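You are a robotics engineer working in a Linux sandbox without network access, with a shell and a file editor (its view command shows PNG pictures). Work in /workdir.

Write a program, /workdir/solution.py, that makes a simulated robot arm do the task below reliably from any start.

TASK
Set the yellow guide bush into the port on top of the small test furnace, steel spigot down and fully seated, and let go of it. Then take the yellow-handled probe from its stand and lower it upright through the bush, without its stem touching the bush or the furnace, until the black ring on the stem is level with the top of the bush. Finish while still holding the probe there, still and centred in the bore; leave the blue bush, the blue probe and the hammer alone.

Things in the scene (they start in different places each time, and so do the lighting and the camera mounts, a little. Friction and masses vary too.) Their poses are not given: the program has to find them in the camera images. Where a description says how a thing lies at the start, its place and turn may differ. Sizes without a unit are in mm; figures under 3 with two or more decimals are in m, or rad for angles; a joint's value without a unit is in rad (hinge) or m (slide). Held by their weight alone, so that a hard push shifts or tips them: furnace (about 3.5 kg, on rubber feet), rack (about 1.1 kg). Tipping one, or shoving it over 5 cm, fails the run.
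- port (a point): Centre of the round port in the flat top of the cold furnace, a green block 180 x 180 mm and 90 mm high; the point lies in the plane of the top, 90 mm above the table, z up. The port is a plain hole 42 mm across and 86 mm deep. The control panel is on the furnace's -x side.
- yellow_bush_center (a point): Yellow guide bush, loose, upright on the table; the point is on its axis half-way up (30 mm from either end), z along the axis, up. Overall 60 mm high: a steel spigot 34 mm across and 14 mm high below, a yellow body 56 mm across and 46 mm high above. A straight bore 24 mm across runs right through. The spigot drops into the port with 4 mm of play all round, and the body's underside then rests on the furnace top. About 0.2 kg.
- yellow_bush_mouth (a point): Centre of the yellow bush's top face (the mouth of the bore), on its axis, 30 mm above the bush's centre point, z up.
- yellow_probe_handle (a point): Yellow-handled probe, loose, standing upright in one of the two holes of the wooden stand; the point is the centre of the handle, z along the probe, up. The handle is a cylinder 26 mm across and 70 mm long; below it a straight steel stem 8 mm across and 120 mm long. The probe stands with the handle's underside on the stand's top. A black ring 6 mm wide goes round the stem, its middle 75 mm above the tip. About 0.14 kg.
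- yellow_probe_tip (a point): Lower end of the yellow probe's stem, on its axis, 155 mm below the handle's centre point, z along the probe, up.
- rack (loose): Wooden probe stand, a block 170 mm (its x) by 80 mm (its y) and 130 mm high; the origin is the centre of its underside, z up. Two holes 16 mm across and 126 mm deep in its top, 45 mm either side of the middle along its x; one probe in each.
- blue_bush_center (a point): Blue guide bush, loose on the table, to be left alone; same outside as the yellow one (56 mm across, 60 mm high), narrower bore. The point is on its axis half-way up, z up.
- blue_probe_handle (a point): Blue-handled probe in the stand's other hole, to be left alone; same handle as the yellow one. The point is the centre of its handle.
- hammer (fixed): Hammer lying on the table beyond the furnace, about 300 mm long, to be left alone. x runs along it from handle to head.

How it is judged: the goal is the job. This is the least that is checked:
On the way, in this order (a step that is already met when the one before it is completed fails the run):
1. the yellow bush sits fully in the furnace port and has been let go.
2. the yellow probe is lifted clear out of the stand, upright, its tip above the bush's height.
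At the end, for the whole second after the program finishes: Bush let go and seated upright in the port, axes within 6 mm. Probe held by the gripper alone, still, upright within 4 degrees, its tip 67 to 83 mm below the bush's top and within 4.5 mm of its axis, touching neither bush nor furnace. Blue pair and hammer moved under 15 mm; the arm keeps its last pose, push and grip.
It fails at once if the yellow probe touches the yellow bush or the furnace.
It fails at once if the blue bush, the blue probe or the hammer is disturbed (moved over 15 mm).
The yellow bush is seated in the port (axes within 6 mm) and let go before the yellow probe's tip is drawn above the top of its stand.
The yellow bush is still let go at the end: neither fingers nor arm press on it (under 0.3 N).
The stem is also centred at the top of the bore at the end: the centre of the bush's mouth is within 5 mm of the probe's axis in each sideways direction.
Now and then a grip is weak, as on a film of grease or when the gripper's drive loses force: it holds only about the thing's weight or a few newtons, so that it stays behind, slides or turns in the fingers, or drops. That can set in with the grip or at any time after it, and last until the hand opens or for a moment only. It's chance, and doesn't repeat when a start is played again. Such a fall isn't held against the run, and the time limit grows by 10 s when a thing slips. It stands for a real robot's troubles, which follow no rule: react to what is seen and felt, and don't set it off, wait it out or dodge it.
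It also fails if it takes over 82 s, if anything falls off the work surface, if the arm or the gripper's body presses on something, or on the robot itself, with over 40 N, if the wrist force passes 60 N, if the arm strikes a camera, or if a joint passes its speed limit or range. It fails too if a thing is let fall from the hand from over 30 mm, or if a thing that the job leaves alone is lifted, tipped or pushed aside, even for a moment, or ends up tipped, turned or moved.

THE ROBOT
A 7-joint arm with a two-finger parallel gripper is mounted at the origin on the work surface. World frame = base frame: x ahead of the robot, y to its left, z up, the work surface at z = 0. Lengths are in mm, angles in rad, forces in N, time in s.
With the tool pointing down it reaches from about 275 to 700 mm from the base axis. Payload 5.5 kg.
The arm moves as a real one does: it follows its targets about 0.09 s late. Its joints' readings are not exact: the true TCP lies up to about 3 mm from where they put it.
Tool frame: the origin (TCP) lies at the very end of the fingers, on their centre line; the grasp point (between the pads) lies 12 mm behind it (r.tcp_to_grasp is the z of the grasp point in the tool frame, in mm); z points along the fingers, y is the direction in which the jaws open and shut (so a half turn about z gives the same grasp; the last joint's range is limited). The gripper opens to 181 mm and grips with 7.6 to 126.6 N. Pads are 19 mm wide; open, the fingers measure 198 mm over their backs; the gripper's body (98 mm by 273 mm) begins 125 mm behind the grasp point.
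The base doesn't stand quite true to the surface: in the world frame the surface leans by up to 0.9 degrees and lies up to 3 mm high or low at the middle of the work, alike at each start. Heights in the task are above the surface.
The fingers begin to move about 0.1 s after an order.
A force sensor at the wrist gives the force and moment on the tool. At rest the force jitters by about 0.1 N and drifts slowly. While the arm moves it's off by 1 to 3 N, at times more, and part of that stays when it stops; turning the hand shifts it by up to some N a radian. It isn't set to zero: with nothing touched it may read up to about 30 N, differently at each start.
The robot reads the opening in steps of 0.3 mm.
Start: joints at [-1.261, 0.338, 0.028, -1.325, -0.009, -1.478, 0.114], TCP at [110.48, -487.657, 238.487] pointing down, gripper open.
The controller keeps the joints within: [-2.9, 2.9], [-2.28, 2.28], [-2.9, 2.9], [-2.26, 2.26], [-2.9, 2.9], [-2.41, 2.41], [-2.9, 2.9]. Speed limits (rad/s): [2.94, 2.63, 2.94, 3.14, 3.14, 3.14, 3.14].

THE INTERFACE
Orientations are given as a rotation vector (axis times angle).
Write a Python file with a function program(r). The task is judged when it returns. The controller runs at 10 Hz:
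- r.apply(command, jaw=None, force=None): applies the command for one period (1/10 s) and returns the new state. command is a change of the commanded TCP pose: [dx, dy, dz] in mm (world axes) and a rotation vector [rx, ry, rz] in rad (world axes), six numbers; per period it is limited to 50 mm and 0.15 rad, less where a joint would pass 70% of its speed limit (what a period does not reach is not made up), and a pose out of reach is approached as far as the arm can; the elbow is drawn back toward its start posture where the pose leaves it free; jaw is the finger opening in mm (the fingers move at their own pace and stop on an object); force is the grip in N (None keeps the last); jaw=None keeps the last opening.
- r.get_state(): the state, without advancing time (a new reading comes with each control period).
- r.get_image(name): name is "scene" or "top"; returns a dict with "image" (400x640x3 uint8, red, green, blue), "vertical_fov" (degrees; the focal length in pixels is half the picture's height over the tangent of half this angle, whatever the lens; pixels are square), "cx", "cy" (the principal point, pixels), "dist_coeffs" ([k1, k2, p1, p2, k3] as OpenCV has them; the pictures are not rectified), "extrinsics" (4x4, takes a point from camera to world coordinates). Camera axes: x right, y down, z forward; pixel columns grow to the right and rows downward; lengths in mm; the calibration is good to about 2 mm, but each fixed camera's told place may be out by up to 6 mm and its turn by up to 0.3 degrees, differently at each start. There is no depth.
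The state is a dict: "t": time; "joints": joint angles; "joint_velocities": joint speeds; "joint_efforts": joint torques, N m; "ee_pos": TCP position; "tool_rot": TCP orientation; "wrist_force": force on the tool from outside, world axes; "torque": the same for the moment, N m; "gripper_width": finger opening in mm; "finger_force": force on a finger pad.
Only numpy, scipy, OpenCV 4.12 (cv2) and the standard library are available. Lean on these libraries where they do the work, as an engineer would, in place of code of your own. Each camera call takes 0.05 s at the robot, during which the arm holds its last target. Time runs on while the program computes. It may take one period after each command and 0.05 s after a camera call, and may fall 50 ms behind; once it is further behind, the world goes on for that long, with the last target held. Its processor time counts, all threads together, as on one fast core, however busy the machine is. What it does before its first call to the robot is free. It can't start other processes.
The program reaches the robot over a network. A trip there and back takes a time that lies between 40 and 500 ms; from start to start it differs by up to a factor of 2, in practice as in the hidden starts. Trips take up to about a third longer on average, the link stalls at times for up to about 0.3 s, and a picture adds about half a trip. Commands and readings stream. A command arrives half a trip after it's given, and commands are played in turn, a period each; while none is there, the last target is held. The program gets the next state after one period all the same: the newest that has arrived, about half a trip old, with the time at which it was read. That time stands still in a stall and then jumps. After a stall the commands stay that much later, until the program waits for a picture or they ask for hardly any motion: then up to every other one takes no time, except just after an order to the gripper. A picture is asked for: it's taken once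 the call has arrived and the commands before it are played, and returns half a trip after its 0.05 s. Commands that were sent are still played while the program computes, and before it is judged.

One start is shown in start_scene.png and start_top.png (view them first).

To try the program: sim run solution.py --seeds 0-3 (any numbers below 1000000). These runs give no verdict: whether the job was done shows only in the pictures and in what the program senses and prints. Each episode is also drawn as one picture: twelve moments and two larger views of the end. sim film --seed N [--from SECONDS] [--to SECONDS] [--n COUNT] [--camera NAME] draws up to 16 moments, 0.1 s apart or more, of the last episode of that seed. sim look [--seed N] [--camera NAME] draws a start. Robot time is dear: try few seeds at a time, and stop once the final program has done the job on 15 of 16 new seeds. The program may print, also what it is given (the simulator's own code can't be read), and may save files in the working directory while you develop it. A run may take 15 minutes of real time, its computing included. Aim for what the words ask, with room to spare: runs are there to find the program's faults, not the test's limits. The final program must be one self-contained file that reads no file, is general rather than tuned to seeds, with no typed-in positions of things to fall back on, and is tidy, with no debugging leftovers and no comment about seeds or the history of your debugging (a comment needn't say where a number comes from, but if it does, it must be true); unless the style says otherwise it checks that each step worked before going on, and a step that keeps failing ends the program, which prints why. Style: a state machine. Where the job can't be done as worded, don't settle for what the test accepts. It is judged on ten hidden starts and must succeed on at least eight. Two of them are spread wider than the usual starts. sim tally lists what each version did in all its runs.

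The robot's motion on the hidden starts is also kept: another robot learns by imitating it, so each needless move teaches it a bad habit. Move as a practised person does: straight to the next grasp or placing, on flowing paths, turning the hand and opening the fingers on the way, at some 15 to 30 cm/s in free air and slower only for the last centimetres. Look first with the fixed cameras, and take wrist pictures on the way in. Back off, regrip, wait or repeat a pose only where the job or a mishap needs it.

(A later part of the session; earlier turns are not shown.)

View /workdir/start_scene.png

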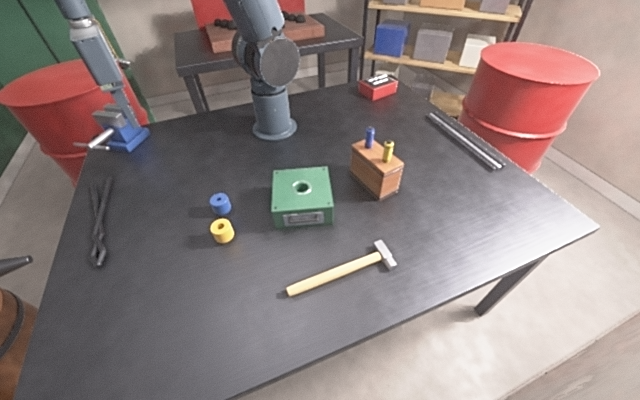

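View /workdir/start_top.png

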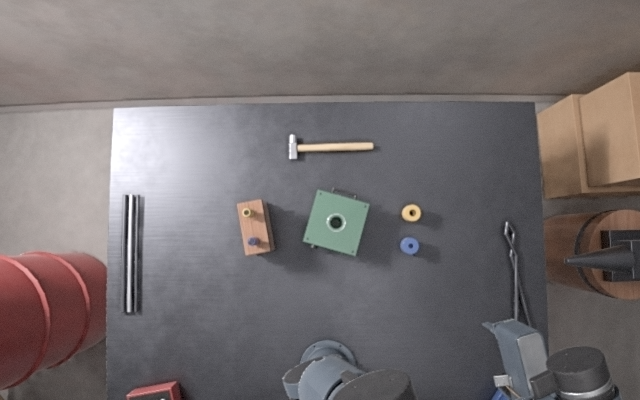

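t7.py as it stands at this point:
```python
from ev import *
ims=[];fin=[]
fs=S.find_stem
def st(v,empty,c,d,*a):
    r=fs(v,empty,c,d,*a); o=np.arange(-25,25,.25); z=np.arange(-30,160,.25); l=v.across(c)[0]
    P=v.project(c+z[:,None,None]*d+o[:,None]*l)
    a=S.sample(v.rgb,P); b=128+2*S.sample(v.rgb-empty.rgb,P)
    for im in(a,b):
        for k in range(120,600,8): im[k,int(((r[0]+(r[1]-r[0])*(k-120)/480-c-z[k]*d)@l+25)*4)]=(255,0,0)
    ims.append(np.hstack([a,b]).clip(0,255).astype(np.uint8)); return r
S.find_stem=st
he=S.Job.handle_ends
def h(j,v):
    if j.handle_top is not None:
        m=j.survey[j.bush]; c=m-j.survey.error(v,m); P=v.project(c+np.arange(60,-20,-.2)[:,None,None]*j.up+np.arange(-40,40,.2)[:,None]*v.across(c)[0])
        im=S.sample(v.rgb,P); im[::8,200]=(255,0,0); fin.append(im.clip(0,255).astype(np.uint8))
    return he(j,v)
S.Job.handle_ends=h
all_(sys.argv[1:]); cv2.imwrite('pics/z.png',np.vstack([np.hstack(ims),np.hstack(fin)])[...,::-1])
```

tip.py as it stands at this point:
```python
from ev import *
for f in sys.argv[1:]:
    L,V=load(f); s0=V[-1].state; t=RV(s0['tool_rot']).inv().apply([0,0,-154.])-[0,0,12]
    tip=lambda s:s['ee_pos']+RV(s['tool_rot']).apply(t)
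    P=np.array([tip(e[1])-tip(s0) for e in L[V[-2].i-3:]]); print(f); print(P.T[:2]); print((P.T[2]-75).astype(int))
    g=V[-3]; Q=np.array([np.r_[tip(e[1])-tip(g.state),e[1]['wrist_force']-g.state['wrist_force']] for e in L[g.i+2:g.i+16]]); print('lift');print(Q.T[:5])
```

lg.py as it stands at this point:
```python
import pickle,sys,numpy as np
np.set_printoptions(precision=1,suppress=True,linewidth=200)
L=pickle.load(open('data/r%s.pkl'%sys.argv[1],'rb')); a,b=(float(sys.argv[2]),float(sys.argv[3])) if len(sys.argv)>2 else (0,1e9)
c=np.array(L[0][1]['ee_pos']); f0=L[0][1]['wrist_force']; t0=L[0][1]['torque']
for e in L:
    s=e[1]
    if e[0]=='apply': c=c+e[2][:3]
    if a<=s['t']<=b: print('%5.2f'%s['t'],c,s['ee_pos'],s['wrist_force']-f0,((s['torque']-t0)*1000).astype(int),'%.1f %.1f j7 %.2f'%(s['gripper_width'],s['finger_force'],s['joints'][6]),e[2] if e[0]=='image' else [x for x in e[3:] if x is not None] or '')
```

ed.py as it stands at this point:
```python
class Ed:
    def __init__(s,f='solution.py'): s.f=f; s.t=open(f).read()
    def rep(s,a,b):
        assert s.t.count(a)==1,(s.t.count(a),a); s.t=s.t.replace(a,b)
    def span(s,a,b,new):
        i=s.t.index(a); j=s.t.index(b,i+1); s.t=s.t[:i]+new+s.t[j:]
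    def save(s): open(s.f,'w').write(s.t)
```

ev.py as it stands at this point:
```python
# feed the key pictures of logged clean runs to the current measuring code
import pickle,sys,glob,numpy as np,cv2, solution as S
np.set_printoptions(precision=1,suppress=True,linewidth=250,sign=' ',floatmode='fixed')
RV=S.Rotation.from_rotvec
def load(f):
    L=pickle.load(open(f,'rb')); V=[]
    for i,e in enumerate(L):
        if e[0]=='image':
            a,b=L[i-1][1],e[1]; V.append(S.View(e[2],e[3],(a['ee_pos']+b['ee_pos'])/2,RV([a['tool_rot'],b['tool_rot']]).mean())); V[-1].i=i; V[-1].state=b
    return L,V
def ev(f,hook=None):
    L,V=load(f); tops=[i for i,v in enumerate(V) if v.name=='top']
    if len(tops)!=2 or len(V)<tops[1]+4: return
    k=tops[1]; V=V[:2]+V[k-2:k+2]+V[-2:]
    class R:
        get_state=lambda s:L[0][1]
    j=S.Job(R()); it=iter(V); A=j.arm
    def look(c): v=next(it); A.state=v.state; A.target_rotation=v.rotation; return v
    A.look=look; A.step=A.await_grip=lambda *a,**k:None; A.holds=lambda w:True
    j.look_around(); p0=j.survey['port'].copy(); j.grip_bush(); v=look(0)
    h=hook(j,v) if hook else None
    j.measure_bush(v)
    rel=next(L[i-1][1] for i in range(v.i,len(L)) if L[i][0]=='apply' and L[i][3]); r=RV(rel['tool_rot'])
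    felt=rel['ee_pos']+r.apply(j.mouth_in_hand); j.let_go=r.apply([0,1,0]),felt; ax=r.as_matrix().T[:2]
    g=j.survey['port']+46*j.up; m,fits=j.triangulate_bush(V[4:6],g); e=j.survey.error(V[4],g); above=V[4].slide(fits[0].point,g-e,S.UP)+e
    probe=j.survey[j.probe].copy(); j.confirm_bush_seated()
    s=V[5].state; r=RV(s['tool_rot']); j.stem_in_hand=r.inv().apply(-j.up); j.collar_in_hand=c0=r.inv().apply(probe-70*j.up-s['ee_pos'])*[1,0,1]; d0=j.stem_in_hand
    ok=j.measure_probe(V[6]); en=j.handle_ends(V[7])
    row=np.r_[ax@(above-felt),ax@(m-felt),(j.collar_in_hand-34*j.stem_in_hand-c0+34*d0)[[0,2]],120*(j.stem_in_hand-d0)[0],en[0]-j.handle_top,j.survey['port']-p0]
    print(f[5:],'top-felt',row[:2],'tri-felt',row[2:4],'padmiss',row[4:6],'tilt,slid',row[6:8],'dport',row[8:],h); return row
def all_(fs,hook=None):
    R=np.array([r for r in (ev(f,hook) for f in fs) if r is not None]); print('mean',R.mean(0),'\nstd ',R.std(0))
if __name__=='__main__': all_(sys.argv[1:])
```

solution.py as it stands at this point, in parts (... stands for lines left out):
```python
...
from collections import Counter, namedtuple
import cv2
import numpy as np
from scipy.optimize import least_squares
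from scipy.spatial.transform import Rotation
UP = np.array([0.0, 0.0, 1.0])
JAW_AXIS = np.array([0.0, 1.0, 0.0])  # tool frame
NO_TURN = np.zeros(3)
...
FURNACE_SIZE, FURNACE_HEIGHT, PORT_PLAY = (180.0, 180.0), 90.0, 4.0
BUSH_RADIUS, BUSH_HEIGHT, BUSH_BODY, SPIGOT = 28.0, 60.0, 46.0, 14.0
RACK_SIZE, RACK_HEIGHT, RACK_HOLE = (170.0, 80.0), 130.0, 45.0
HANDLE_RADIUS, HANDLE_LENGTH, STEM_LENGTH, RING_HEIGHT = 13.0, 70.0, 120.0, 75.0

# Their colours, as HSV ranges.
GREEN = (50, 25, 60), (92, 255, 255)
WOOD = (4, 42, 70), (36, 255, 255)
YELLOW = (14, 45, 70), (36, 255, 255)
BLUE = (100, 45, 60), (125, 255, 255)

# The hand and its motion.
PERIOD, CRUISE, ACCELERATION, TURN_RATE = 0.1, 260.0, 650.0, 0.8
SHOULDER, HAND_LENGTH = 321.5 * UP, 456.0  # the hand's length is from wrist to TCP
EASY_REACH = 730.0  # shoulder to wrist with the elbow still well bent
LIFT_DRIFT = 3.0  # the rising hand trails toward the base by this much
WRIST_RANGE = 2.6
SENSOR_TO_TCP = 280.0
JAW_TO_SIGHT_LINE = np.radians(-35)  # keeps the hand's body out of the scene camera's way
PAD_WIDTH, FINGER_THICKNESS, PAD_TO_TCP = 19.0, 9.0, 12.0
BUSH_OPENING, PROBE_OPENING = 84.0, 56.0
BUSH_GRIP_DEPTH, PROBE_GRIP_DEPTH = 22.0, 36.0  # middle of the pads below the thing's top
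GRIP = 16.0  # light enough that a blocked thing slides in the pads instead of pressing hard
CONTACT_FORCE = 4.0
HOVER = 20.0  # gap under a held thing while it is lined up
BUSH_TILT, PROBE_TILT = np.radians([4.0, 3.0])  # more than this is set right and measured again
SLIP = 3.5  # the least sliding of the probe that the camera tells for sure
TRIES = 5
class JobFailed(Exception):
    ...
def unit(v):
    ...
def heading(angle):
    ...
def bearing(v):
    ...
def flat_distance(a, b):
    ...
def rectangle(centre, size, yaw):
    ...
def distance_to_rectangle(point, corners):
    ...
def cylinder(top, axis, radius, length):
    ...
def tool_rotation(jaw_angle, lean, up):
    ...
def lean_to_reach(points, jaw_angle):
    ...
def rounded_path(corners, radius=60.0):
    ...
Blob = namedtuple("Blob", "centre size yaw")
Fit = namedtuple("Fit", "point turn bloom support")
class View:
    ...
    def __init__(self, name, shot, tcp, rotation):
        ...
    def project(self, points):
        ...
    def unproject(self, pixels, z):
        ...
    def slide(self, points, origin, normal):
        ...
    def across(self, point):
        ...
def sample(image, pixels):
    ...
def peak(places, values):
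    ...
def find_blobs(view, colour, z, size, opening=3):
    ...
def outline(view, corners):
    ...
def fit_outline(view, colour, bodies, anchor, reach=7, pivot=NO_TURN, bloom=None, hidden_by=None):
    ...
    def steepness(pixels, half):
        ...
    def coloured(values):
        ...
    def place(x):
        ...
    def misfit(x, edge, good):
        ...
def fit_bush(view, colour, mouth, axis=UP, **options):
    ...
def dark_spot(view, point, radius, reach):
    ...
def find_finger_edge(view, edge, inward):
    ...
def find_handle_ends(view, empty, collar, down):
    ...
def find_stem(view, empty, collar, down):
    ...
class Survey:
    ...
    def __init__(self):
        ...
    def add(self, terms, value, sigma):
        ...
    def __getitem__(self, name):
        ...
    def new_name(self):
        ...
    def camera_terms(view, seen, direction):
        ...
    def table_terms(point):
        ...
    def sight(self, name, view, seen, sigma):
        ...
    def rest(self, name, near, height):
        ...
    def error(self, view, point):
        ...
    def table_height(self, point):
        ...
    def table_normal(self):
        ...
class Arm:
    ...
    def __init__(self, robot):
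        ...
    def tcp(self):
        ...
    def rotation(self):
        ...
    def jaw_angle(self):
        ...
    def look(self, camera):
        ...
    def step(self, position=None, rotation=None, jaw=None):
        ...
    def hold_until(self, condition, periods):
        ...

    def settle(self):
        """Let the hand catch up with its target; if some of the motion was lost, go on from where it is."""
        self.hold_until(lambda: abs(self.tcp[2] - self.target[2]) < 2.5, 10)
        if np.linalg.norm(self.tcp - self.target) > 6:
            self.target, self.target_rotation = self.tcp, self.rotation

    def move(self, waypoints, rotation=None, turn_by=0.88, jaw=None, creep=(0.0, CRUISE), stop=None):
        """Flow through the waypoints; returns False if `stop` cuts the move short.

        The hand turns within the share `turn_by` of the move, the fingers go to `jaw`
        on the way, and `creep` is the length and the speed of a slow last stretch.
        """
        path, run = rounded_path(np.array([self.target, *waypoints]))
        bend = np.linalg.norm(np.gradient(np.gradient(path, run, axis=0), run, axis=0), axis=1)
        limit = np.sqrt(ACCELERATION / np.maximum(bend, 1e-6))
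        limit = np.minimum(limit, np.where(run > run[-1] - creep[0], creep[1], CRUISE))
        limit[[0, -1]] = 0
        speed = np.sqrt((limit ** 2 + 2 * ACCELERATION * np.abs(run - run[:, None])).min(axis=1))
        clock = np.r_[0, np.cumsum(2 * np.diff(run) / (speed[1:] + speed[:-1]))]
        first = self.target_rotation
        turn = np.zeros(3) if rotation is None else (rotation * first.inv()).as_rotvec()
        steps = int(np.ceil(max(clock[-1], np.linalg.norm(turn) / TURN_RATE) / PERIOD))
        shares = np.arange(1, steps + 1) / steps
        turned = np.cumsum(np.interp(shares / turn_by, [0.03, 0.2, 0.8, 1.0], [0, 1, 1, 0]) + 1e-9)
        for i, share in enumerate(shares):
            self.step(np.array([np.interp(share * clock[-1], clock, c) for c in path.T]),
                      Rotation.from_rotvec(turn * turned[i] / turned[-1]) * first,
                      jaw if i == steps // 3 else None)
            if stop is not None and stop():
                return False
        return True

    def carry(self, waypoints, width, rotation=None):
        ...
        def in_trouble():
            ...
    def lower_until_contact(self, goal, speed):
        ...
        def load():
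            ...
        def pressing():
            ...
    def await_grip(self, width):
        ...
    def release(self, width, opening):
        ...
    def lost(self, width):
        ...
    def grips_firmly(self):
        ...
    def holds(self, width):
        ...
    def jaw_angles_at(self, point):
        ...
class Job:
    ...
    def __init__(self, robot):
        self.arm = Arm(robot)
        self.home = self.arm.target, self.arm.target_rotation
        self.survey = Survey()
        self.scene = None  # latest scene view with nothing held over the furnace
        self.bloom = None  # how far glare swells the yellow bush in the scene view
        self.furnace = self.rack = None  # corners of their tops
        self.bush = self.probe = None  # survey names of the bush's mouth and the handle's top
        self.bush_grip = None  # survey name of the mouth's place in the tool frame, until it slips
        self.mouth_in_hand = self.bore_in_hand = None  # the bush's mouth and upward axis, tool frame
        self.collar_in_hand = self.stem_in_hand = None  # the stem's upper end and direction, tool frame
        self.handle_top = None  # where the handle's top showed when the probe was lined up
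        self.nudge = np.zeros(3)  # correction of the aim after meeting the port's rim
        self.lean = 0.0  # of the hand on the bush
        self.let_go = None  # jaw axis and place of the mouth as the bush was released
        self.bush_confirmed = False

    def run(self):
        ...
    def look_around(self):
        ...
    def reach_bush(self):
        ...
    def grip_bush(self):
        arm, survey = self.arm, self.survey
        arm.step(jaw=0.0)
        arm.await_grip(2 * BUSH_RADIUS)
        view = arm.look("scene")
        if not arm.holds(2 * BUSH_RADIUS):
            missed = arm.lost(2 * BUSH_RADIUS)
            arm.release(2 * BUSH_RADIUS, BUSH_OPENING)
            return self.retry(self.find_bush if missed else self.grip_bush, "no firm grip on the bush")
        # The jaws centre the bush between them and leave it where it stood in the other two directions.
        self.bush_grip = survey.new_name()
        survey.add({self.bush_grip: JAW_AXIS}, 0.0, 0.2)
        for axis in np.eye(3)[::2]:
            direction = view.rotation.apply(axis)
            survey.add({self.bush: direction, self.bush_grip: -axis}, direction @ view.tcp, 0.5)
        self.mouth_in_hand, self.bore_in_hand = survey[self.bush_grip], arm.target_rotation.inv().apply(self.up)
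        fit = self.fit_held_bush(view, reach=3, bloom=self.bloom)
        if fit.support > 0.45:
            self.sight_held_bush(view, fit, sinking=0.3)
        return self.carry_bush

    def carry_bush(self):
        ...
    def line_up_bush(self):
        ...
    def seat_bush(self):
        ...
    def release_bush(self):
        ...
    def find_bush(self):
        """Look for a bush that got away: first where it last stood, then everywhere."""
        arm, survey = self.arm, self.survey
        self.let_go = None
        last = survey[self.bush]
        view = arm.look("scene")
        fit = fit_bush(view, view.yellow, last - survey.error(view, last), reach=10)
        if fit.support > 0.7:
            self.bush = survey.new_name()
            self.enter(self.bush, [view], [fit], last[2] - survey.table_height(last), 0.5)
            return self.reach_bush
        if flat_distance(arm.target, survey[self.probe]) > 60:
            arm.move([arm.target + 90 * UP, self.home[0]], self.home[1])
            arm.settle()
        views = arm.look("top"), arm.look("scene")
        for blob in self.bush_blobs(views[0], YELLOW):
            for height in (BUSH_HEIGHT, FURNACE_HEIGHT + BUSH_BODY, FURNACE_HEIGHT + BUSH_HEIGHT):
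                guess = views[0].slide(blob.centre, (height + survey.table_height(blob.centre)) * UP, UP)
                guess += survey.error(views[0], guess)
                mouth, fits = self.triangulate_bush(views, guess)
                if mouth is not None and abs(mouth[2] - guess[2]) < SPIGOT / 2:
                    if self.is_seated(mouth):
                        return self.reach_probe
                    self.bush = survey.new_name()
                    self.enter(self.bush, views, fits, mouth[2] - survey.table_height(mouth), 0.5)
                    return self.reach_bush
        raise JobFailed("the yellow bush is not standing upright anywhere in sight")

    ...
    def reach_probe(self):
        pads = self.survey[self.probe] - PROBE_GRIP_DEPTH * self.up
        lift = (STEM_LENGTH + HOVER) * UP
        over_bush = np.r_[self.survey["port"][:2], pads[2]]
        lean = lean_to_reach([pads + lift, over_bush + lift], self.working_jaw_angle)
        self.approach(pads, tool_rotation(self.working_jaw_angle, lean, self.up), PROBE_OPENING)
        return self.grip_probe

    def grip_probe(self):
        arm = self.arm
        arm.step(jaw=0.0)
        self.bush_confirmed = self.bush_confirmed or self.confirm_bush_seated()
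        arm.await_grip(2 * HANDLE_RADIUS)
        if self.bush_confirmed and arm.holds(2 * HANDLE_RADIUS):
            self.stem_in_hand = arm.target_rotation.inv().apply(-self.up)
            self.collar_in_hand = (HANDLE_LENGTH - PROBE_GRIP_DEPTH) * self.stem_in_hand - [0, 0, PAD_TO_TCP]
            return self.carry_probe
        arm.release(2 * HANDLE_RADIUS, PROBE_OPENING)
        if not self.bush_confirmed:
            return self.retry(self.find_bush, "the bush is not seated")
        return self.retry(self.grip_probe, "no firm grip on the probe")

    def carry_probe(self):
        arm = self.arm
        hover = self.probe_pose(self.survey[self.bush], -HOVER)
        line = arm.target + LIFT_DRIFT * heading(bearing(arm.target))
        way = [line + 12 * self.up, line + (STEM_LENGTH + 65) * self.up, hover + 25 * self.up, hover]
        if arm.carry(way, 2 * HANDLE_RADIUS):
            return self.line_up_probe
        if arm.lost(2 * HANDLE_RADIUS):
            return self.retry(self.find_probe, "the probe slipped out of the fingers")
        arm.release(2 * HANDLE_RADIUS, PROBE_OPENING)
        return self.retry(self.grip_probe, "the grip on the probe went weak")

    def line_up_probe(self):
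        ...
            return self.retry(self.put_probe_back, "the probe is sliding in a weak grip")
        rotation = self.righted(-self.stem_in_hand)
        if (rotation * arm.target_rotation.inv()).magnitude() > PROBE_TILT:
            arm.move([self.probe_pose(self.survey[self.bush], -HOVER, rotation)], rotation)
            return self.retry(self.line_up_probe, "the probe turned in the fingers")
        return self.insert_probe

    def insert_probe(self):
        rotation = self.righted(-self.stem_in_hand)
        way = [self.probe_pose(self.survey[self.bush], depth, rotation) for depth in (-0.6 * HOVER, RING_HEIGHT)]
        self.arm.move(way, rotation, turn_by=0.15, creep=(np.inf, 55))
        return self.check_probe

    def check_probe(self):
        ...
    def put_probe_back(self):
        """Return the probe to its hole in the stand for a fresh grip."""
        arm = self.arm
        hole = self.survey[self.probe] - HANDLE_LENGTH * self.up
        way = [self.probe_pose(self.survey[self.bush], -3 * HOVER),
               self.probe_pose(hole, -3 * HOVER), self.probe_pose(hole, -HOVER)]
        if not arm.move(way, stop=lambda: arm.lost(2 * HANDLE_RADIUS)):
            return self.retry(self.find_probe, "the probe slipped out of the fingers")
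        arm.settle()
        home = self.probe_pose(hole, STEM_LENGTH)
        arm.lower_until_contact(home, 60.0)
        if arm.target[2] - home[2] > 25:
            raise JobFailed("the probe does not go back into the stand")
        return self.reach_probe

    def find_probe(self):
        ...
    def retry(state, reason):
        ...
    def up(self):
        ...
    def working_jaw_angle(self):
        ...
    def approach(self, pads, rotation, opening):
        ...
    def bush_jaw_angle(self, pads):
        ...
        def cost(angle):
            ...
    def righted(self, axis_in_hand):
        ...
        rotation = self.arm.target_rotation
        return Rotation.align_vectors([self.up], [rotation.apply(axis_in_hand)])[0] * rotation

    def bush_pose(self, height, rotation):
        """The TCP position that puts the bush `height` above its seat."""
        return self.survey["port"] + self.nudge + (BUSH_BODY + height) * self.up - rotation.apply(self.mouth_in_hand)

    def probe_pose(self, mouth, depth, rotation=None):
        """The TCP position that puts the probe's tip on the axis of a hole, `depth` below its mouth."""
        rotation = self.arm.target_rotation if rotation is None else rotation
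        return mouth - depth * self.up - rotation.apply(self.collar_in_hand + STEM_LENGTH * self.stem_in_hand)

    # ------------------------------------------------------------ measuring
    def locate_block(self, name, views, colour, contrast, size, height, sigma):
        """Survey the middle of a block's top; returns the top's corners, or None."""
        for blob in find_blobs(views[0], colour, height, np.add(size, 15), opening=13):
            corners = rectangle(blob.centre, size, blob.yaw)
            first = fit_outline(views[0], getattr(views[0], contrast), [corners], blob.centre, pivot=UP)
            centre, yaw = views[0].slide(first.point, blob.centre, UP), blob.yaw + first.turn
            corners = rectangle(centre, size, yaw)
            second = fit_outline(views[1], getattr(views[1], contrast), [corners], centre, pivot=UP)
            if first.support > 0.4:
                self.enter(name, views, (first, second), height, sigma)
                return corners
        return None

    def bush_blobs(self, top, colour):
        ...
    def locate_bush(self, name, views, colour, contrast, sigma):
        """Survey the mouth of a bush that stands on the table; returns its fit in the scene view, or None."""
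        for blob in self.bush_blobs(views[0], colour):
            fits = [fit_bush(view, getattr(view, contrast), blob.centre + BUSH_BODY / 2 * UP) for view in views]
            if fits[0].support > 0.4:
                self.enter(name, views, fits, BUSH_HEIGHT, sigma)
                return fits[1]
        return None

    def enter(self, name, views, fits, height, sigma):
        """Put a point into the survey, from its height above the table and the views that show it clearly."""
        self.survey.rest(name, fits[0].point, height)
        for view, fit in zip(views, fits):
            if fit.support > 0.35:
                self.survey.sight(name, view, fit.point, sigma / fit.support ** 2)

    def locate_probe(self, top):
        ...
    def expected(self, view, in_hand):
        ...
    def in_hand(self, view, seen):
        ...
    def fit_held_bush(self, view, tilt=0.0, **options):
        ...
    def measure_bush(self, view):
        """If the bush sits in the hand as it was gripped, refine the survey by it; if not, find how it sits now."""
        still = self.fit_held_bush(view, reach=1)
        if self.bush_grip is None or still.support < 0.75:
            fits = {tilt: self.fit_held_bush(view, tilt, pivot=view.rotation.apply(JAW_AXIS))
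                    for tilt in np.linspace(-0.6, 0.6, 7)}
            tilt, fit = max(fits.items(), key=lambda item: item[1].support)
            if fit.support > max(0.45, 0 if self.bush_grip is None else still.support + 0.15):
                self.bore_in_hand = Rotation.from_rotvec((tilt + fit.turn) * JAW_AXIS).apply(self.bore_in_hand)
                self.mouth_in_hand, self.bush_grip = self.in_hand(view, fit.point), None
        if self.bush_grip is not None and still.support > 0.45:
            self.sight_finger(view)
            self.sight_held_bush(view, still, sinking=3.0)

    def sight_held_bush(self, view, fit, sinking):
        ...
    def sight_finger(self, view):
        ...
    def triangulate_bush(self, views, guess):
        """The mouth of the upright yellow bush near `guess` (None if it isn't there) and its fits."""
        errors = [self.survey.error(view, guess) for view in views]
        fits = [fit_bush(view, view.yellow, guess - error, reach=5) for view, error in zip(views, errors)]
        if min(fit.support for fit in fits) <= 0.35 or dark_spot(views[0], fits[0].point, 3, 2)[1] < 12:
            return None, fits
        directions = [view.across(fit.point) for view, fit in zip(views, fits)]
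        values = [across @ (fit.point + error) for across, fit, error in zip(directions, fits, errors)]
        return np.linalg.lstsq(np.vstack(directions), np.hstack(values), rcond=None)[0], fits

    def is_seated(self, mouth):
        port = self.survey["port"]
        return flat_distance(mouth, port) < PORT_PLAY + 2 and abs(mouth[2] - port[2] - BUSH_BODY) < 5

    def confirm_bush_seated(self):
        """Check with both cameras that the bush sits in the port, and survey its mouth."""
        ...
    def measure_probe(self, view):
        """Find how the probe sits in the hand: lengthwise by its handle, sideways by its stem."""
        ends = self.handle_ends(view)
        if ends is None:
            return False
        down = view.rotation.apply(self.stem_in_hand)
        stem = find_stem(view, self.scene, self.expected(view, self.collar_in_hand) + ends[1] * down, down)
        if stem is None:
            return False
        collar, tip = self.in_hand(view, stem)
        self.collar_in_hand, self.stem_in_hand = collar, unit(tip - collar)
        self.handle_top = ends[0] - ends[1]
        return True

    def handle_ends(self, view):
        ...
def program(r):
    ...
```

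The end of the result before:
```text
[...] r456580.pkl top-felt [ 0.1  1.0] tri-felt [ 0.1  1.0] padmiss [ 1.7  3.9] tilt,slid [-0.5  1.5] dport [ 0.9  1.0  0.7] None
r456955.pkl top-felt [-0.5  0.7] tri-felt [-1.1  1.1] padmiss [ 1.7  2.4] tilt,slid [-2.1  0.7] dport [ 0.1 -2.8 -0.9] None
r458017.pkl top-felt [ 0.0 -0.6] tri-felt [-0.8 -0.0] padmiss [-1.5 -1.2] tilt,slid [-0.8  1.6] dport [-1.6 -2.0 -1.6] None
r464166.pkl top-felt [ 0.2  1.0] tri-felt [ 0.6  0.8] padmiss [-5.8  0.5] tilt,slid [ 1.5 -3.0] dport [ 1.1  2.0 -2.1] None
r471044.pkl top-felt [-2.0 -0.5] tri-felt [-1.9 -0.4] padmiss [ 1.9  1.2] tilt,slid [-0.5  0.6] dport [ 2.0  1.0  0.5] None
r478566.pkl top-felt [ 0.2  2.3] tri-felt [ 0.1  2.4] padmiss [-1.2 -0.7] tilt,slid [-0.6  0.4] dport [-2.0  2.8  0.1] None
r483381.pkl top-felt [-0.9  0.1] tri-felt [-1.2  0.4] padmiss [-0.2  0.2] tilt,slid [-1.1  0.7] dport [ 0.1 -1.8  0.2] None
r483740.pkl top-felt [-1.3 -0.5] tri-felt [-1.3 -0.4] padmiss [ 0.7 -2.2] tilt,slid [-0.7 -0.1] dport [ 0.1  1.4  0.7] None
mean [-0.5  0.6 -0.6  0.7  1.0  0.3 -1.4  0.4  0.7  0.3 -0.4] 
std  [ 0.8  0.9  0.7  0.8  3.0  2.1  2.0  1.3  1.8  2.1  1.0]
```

```bash
cd /workdir; mkdir -p data/v4; cp data/r*.pkl data/v4; python3 t7.py data/r447649.pkl data/r478566.pkl data/r483740.pkl data/r453535.pkl >/dev/null; python3 tip.py data/r447649.pkl data/r478566.pkl;  python3 lg.py 447649 11.7 13.3; python3 - <<'E'
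import pickle,glob,numpy as np
for f in sorted(glob.glob('data/v[24]/r*.pkl')):
    L=pickle.load(open(f,'rb')); print(f,[(round(e[1]['t'],1),round(e[1]['finger_force'],1)) for e in L if 1<e[1]['finger_force']<15.5])
E
```

View /workdir/pics/z.png

```text
data/r447649.pkl
[[ 2.8  0.6 -2.1 -1.1 -1.1 -1.0  0.4  2.8  1.4  1.5  2.9  2.0  1.3  1.2  1.0  0.6  0.4  0.4  0.4  0.4  0.4  0.4  0.4  0.4  0.4  0.2 -0.2  0.0  0.0]
 [-1.4 -1.1 -1.7 -2.0 -2.0 -2.2 -2.1  3.5  3.0  0.6  0.8  0.2 -0.6 -1.1 -1.5 -1.9 -1.8 -1.2 -0.7 -0.4 -0.3 -0.2 -0.1 -0.1 -0.0  0.0  0.0  0.0  0.0]]
[ 41  31  25  24  24  24  23  19  15  13   9   3  -2  -6 -12 -18 -24 -29 -34 -40 -45 -50 -56 -61 -66 -71 -74 -75 -75]
lift
[[  0.0   0.0  -1.3  -0.9   0.4  -0.5  -1.7  -1.2  -0.6   0.5   1.6   4.1   9.3  12.8]
 [ -0.0  -0.0  -1.1  -1.8  -3.0  -2.6   0.5   1.1   1.1  -0.4  -6.8 -18.9 -34.6 -54.2]
 [  0.0   0.0   1.0   8.5  23.5  42.5  70.3  94.6 122.5 145.7 160.8 169.1 177.4 183.1]
 [ -0.1  -0.1  -0.5  -1.1   0.1   1.2  -0.2  -0.8  -0.2  -0.5  -0.5  -0.9  -0.1  -0.8]
 [ -0.0   0.0   1.6   1.6   0.5  -0.5   1.8   1.1  -0.1   0.9   1.8   0.3   0.5   1.6]]
data/r478566.pkl
[[-0.6 -1.5 -1.3 -0.9 -0.9 -0.9  0.7 -0.6 -0.4 -0.7  0.1  0.4  0.7  1.0  1.4  1.2  0.8  0.5  0.5  0.5  0.5  0.5  0.5  0.5  0.2 -0.2  0.0  0.0]
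 [-0.7 -2.0 -2.2 -1.3 -1.3 -1.0 -0.2 -0.4 -0.5 -0.6 -0.2 -0.1 -0.1  0.0  0.1  0.1  0.0 -0.0 -0.0  0.0  0.0  0.1  0.1  0.1  0.0 -0.1  0.0  0.0]]
[ 30  24  22  22  22  22  20  15  10   5   1  -3  -7 -12 -16 -22 -28 -34 -40 -45 -50 -56 -61 -66 -71 -74 -75 -75]
lift
[[  0.0  -0.1  -2.0  -0.1  -0.6  -1.5  -1.1  -0.8  -0.8  -1.1  -2.5  -1.7  -7.5 -12.4]
 [  0.0  -0.1  -1.9  -2.4  -1.8   0.6   2.2   2.3   1.8  -0.5  -9.7 -22.0 -38.4 -63.1]
 [ -0.0  -0.0   3.7  15.3  32.9  56.5  82.8 106.9 130.8 150.0 162.6 174.5 181.1 181.7]
 [  0.1   1.1   0.6   1.2   0.2   0.5   0.7   1.9   1.0   0.8  -0.0   1.8  -1.3   1.4]
 [ -0.1   0.8   0.0   0.7  -0.7   0.2  -0.9  -0.0  -0.4   1.5   1.3   2.3   1.2  -0.4]]
11.75 [538.  384.7 179.2] [538.2 388.2 206.7] [ 6.6  0.6 -1.2] [-184  136 -110] 56.1 0.0 j7 0.18 
11.83 [538.  384.8 169.5] [538.3 387.8 196.2] [ 5.4 -0.5 -0.3] [-178  128 -121] 56.1 0.0 j7 0.18 
11.94 [538.  384.9 160.8] [538.8 388.1 185. ] [ 6.1 -0.2  1.6] [-145  120 -104] 56.1 0.0 j7 0.18 
12.04 [538.1 385.  157.6] [538.7 386.7 173.5] [ 6.1 -0.9  0.1] [-154  125 -107] 56.1 0.0 j7 0.18 
12.14 [538.1 385.  157.6] [538.2 385.3 163.3] [ 6.2 -0.3 -0.6] [-178  123 -100] 56.1 0.0 j7 0.18 [0.0, 16.0]
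12.38 [538.1 385.  157.6] [537.8 384.6 157.7] [ 6.2 -0.2  0.3] [-163  108 -114] 41.0 0.0 j7 0.17 top
12.38 [538.1 385.  157.6] [537.8 384.6 157.7] [ 6.2 -0.2  0.3] [-163  108 -114] 41.0 0.0 j7 0.17 
12.59 [538.1 385.  157.6] [537.7 384.7 157.6] [ 5.9  0.5 -0.1] [-68 216 -95] 25.5 15.9 j7 0.17 scene
12.59 [538.1 385.  157.6] [537.7 384.7 157.6] [ 5.9  0.5 -0.1] [-68 216 -95] 25.5 15.9 j7 0.17 
12.69 [538.7 385.4 160.7] [537.8 384.7 157.6] [ 5.8  0.4 -0.1] [-65 233 -87] 25.5 15.9 j7 0.17 
12.78 [539.8 386.1 169.9] [537.8 384.8 157.6] [ 5.8  0.5 -0.1] [-63 257 -89] 25.5 15.9 j7 0.17 
12.89 [540.2 386.2 185.5] [536.8 383.9 158.6] [ 5.4  2.1 -3.3] [436 325  -2] 25.5 15.9 j7 0.17 
12.98 [540.4 386.2 207.3] [537.5 383.6 166. ] [ 4.8  2.1 -1.8] [462 737  32] 25.5 15.9 j7 0.17 
13.09 [540.4 386.  232.8] [539.  382.7 181. ] [ 6.   1.  -2.7] [ 88 379 -64] 25.5 15.9 j7 0.17 
13.18 [540.4 385.7 258.3] [538.3 383.2 200. ] [ 7.1  0.  -2.7] [-202  149 -111] 25.5 15.9 j7 0.17 
13.29 [540.4 385.5 283.8] [537.2 385.6 227.8] [ 5.7  2.2 -1.8] [-103  201  -95] 25.5 15.9 j7 0.17 
data/v2/r447649.pkl [(3.5, 2.5)]
data/v2/r456580.pkl []
data/v2/r471044.pkl []
data/v2/r483740.pkl []
data/v4/r443442.pkl []
data/v4/r446602.pkl []
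data/v4/r447649.pkl [(3.5, 2.8)]
data/v4/r453535.pkl [(8.4, 3.2)]
data/v4/r456580.pkl []
data/v4/r456955.pkl []
data/v4/r458017.pkl []
data/v4/r464166.pkl []
data/v4/r471044.pkl [(12.4, 15.5)]
data/v4/r478566.pkl []
data/v4/r483381.pkl [(8.7, 4.0)]
data/v4/r483740.pkl []
```

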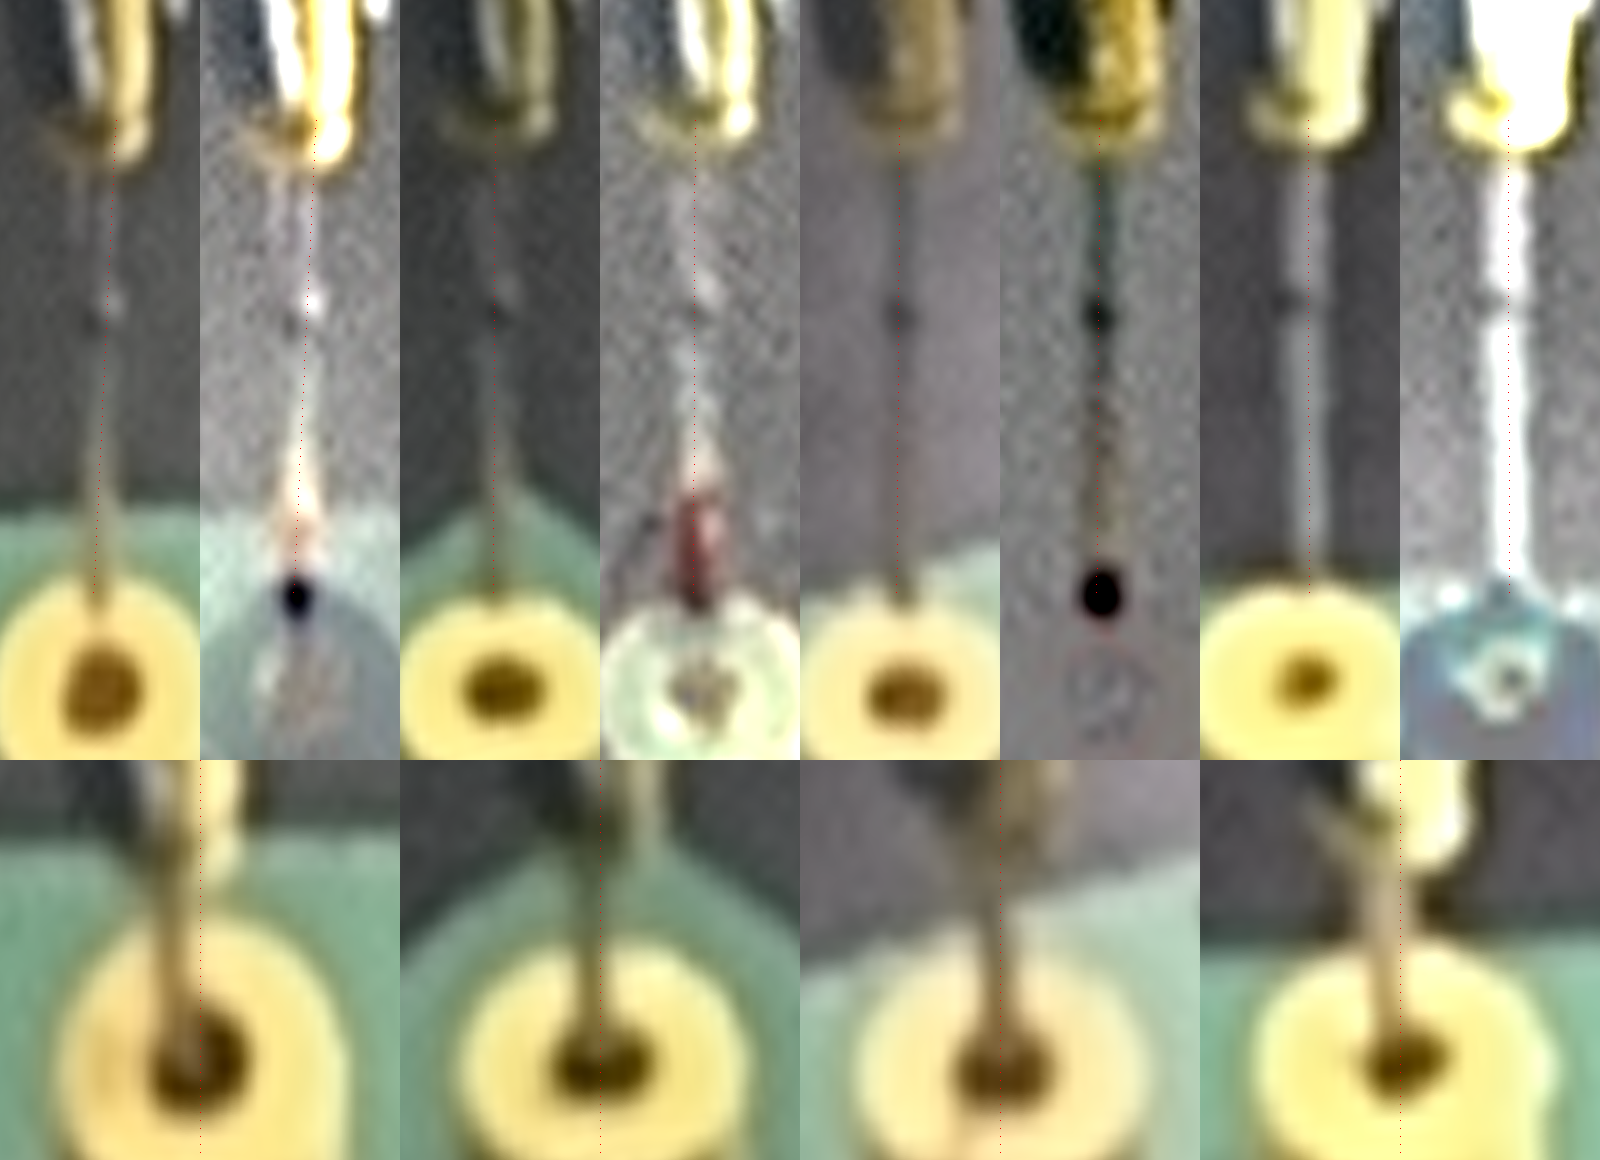

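```bash
cd /workdir; cat > t8.py <<'E'
from ev import *
import ev as E
E.print=lambda *a:None
fs=S.find_stem; out=[]
def st(v,empty,c,d):
    r=fs(v,empty,c,d); o=np.arange(-30,30,.5); l=v.across(c)[0]
    y=S.sample(v.yellow-np.maximum(empty.yellow,0),v.project(c+np.arange(1,9)[:,None,None]*d+o[:,None]*l)).mean(0)
    y-=np.r_[y[:10],y[-10:]].mean()
    w=np.clip(y/y.max(),.2,.45)-.2
    out.append([(r[0]-c)@l,w@o/w.sum(),(r[1]-c-120*d)@l]); return r
S.find_stem=st
he=S.Job.handle_ends
def h(j,v):
    if j.handle_top is not None:
        m=j.survey[j.bush]; c=m-j.survey.error(v,m); o=np.arange(-20,20.1,.5); l=v.across(c)[0]
        ch=S.sample(v.rgb-j.scene.rgb,v.project(c+np.arange(14,30,2)[:,None,None]*j.up+o[:,None]*l))
        a,b=(ch-np.roll(ch,s,1) for s in(14,-14)); rd=(np.maximum((a*b).sum(2),0)**.5).mean(0)[16:-16]
        p=j.expected(v,j.collar_in_hand+23*j.stem_in_hand)
        k=S.peak(o[16:-16],rd); e=k-(p-c)@l
        out[-1]+=[out[-1][0]+e/.81,k,rd.max()]
    return he(j,v)
S.Job.handle_ends=h
F=sorted(glob.glob('data/v4/*.pkl')); all_(F); print('stem-start flange tip | start implied by final picture, final offset, contrast')
for f,o in zip(F,out): print(f,np.array(o))
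o=np.array(out); print([ (np.mean(x).round(1),np.std(x).round(1)) for x in (o[:,0]-o[:,3],o[:,1]-o[:,3],o[:,2]*.22-o[:,3],(o[:,1]+o[:,2]*.22)/2-o[:,3])])
E
python3 t8.py
```

```text
stem-start flange tip | start implied by final picture, final offset, contrast
data/v4/r443442.pkl [  1.6   2.5  -0.0  -0.6  -2.5 102.8]
data/v4/r446602.pkl [ 1.2 -1.0 -1.6 -2.3 -2.9 49.2]
data/v4/r447649.pkl [  4.0   2.9  -1.6  -2.7  -5.9 145.2]
data/v4/r453535.pkl [  2.0   2.9   2.4  -1.0  -3.1 116.3]
data/v4/r456580.pkl [  1.6   2.4   1.2  -1.5  -3.1 146.9]
data/v4/r456955.pkl [ 1.2  1.0 -0.4 -3.0 -4.6 84.6]
data/v4/r458017.pkl [ -1.6  -1.0  -1.6  -3.2  -1.5 158.0]
data/v4/r464166.pkl [ -4.0  -2.3  -2.4  -2.4   1.0 203.1]
data/v4/r471044.pkl [  1.6   1.5   1.2  -1.3  -2.9 174.6]
data/v4/r478566.pkl [ -1.2   0.4  -1.6  -2.0  -1.8 146.6]
data/v4/r483381.pkl [ -0.4   0.8  -1.2  -2.4  -0.7 131.8]
data/v4/r483740.pkl [  0.0   1.9  -0.8  -0.1  -0.9 167.8]
[(np.float64(2.4), np.float64(2.0)), (np.float64(2.9), np.float64(1.4)), (np.float64(1.7), np.float64(0.8)), (np.float64(2.3), np.float64(0.9))]
```

```bash
cd /workdir; python3 - <<'E'
from ed import Ed
e=Ed()
if 'pinch_in_hand' not in e.t:
    e.rep('''            self.stem_in_hand = arm.target_rotation.inv().apply(-self.up)
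            self.collar_in_hand = (HANDLE_LENGTH - PROBE_GRIP_DEPTH) * self.stem_in_hand - [0, 0, PAD_TO_TCP]
''','''            pinch = self.survey[self.probe] - PROBE_GRIP_DEPTH * self.up
            self.pinch_in_hand = arm.rotation.inv().apply(pinch - arm.tcp) * (1 - JAW_AXIS)
            self.stem_in_hand = arm.target_rotation.inv().apply(-self.up)
            self.collar_in_hand = self.pinch_in_hand + (HANDLE_LENGTH - PROBE_GRIP_DEPTH) * self.stem_in_hand
''')
    e.rep("        self.handle_top = None","        self.pinch_in_hand = None  # where the probe's axis passes between the pads, tool frame\n        self.handle_top = None")
    e.rep('''        self.collar_in_hand, self.stem_in_hand = collar, unit(tip - collar)
''','''        # Glints make the stem's slant less sure than its tip, so the line from the pads to the tip counts for more.
        self.stem_in_hand = unit(4 * unit(tip - self.pinch_in_hand) + unit(tip - collar))
        self.collar_in_hand = tip - STEM_LENGTH * self.stem_in_hand
''')
    e.span("        way = [self.probe_pose(self.survey[self.bush], depth, rotation)","        return self.check_probe",'''        way = [self.probe_pose(mouth, -0.6 * HOVER), self.probe_pose(mouth, RING_HEIGHT, rotation)]
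        self.arm.move(way, rotation, creep=(np.inf, 55))
''')
    e.rep('''    def insert_probe(self):
        rotation = self.righted(-self.stem_in_hand)''','''    def insert_probe(self):
        mouth, rotation = self.survey[self.bush], self.righted(-self.stem_in_hand)''')
    e.rep(" turn_by=0.88,","")
    e.rep('''The hand turns within the share `turn_by` of the move, the fingers go to `jaw`
        on the way, and `creep` is the length and the speed of a slow last stretch.''','''The hand turns and the fingers go to `jaw` on the way; `creep` is the length
        and the speed of a slow last stretch.''')
    e.rep("np.interp(shares / turn_by, [0.03, 0.2, 0.8, 1.0]","np.interp(shares, [0.03, 0.18, 0.7, 0.88]")
    e.span("        lift = (STEM_LENGTH + HOVER) * UP","        self.approach(pads, tool_rotation(self.working",'''        # The hand is stretched most as it leaves the stand and as it arrives over the bush.
        tip_to_pads = (STEM_LENGTH + HANDLE_LENGTH - PROBE_GRIP_DEPTH) * UP
        lean = lean_to_reach(self.probe_crossing() + tip_to_pads - 35 * UP, self.working_jaw_angle)
''')
    e.span("        hover = self.probe_pose(self.survey[self.bush], -HOVER)\n        line","        if arm.carry(way",'''        over_stand, over_bush = (self.probe_pose(tip, 0.0) for tip in self.probe_crossing())
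        outward = LIFT_DRIFT * heading(bearing(arm.target))
        way = [arm.target + 12 * self.up + outward, over_stand + outward, over_bush,
               self.probe_pose(self.survey[self.bush], -HOVER)]
''')
    e.span("        way = [self.probe_pose(self.survey[self.bush], -3 * HOVER)","        if not arm.move(way",'''        way = [self.probe_pose(tip, 0.0) for tip in self.probe_crossing()[::-1]] + [self.probe_pose(hole, -HOVER)]
        if arm.target[2] < self.probe_pose(self.survey[self.bush], 0.0)[2]:
            arm.move([self.probe_pose(self.survey[self.bush], -HOVER)], creep=(np.inf, 60))
''')
    e.rep("    def probe_pose",'''    def probe_crossing(self):
        """The corners of the tip's way from the stand to the bush; higher if the blue probe is in the way."""
        hole = self.survey[self.probe] - HANDLE_LENGTH * self.up
        mouth = self.survey["port"] + BUSH_BODY * self.up
        blue = 2 * self.survey["rack"] - hole
        extra = 50 if flat_distance(np.linspace(hole, mouth), blue).min() < 42 else 0
        return np.array([hole + (65 + extra) * self.up, mouth + (45 + extra) * self.up])

    def probe_pose''')
    e.span('''        if min(fit.support for fit in fits) <= 0.35''',"    def is_seated",'''        clear = [fit.support > SEEN for fit in fits]
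        no_bore = clear[0] and dark_spot(views[0], fits[0].point, 3, 2)[1] < 12
        if no_bore or max(fit.support for fit in fits) < 0.55:
            return None, fits
        # The guess's height only counts if one of the cameras can't see the bush.
        rows, values = [0.1 * UP], [0.1 * guess[2]]
        for i in np.flatnonzero(clear):
            across = views[i].across(fits[i].point)
            rows.extend(across)
            values.extend(across @ (fits[i].point + errors[i]))
        return np.linalg.lstsq(np.array(rows), values, rcond=None)[0], fits

''')
    e.rep("if fit.support > 0.35:","if fit.support > SEEN:")
    e.rep("if mouth is not None and abs(mouth[2] - guess[2]) < SPIGOT / 2:","if mouth is not None and fits[1].support > SEEN and abs(mouth[2] - guess[2]) < SPIGOT / 2:")
    e.t=e.t.replace("support > 0.4:","support > SEEN:").replace("support > 0.45:","support > SEEN:").replace("max(0.45, 0 if","max(SEEN, 0 if")
    e.rep("# The hand and its motion.","SEEN = 0.42  # the least share of an outline that must lie on edges in a picture\n\n# The hand and its motion.")
    e.rep("(125, 255, 255)\n\nSEEN","(125, 255, 255)\nSEEN")
    e.save()
    v=Ed('ev.py'); v.rep("; d0=j.stem_in_hand","; d0=j.stem_in_hand; j.pinch_in_hand=c0-34*d0"); v.save()
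E
python3 ev.py data/v4/*.pkl | tail -2; mkdir -p looks; time (for s in $(seq 100 147); do [ -f looks/t$s.png ] || mv $(sim look --seed $s --camera top | awk '{print $2}') looks/t$s.png; done)
cat > t9.py <<'E'
from solution import *
import pickle,glob
np.set_printoptions(precision=2,suppress=True,linewidth=250)
shot=pickle.load(open('data/g3_456580.pkl','rb'))['top'][0]; R=[]
for f in sorted(glob.glob('looks/t*.png')):
    v=View('top',dict(shot,image=cv2.imread(f)[...,::-1].copy()),0,0); j=Job.__new__(Job); j.survey=Survey(); sup={}
    j.enter=lambda n,vs,fits,h,s:sup.__setitem__(n,fits[0])
    try:
        j.locate_block('port',(v,v),GREEN,'green',FURNACE_SIZE,90,1); j.rack=j.locate_block('rack',(v,v),WOOD,'wood',RACK_SIZE,130,1)
        j.locate_bush('y',(v,v),YELLOW,'yellow',1); j.locate_bush('b',(v,v),BLUE,'blue',1)
        along=unit(j.rack[0]-j.rack[3]); caps=j.rack.mean(0)+70*UP+45*np.outer([1,-1],along)
        y=sample(v.yellow-v.wood,v.project([cylinder(c,UP,9,20) for c in caps])).mean(1); cap,con=dark_spot(v,caps[y.argmax()],1.7,3)
        r=np.r_[[sup[k].support for k in('port','rack','y','b')],len(j.bush_blobs(v,YELLOW)),len(j.bush_blobs(v,BLUE)),y.max(),y.min(),con,flat_distance(cap,caps[y.argmax()]),np.hypot(*cap[:2]),np.hypot(*sup['y'].point[:2]),sup['port'].point[:2],j.bush_blobs(v,BLUE)[0].size[1]]; R.append(r)
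        if r[:4].min()<.6 or r[9]>3 or r[4:6].max()>1: print(f,r)
    except Exception as e: print(f,'FAIL',repr(e),list(sup))
print(np.min(R,0),np.max(R,0),sep='\n')
E
python3 t9.py
```

```text
mean [-0.5  0.6 -0.6  0.7  0.1  1.0 -0.7 -0.2  0.7  0.3 -0.4] 
std  [ 0.8  0.9  0.7  0.8  0.7  2.1  1.3  2.4  1.8  2.1  1.0]
looks/t108.png [  0.96   0.53   0.91   0.69   1.     1.    19.2  -23.82  40.13   2.6  488.   639.91 637.9  -41.08  58.66]
looks/t110.png [  0.99   0.73   0.87   0.86   1.     1.     9.19 -27.73  32.52   3.71 688.04 656.77 602.84  83.56  62.23]
looks/t114.png [  1.     1.     0.83   0.84   1.     1.    24.81 -29.15  54.14   4.27 559.02 726.05 543.62 -86.86  66.91]
looks/t116.png [  1.     1.     0.87   0.81   1.     1.     7.42 -27.99  46.37   3.68 523.54 732.01 547.64  37.08  59.16]
looks/t124.png [  1.     0.7    0.82   0.88   1.     1.    22.78 -22.91  48.45   4.29 548.19 716.   582.05  95.41  67.38]
looks/t125.png [  0.99   0.68   0.84   0.89   1.     1.    14.05 -29.83  22.48   3.81 661.53 591.63 524.28  86.26  63.99]
looks/t136.png [  0.98   0.86   0.83   0.73   1.     1.    11.44 -32.65  45.93   3.14 646.06 628.49 544.07 -87.3   51.84]
[   0.91    0.53    0.8     0.69    1.      1.      4.3   -33.66   22.48    0.68  454.91  466.26  417.49 -155.6    51.84]
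[  1.     1.     0.94   0.93   1.     1.    24.81 -20.3   66.22   4.29 724.73 732.01 659.52 106.07  67.38]

real	1m14.511s
user	0m1.104s
sys	0m0.358s
```

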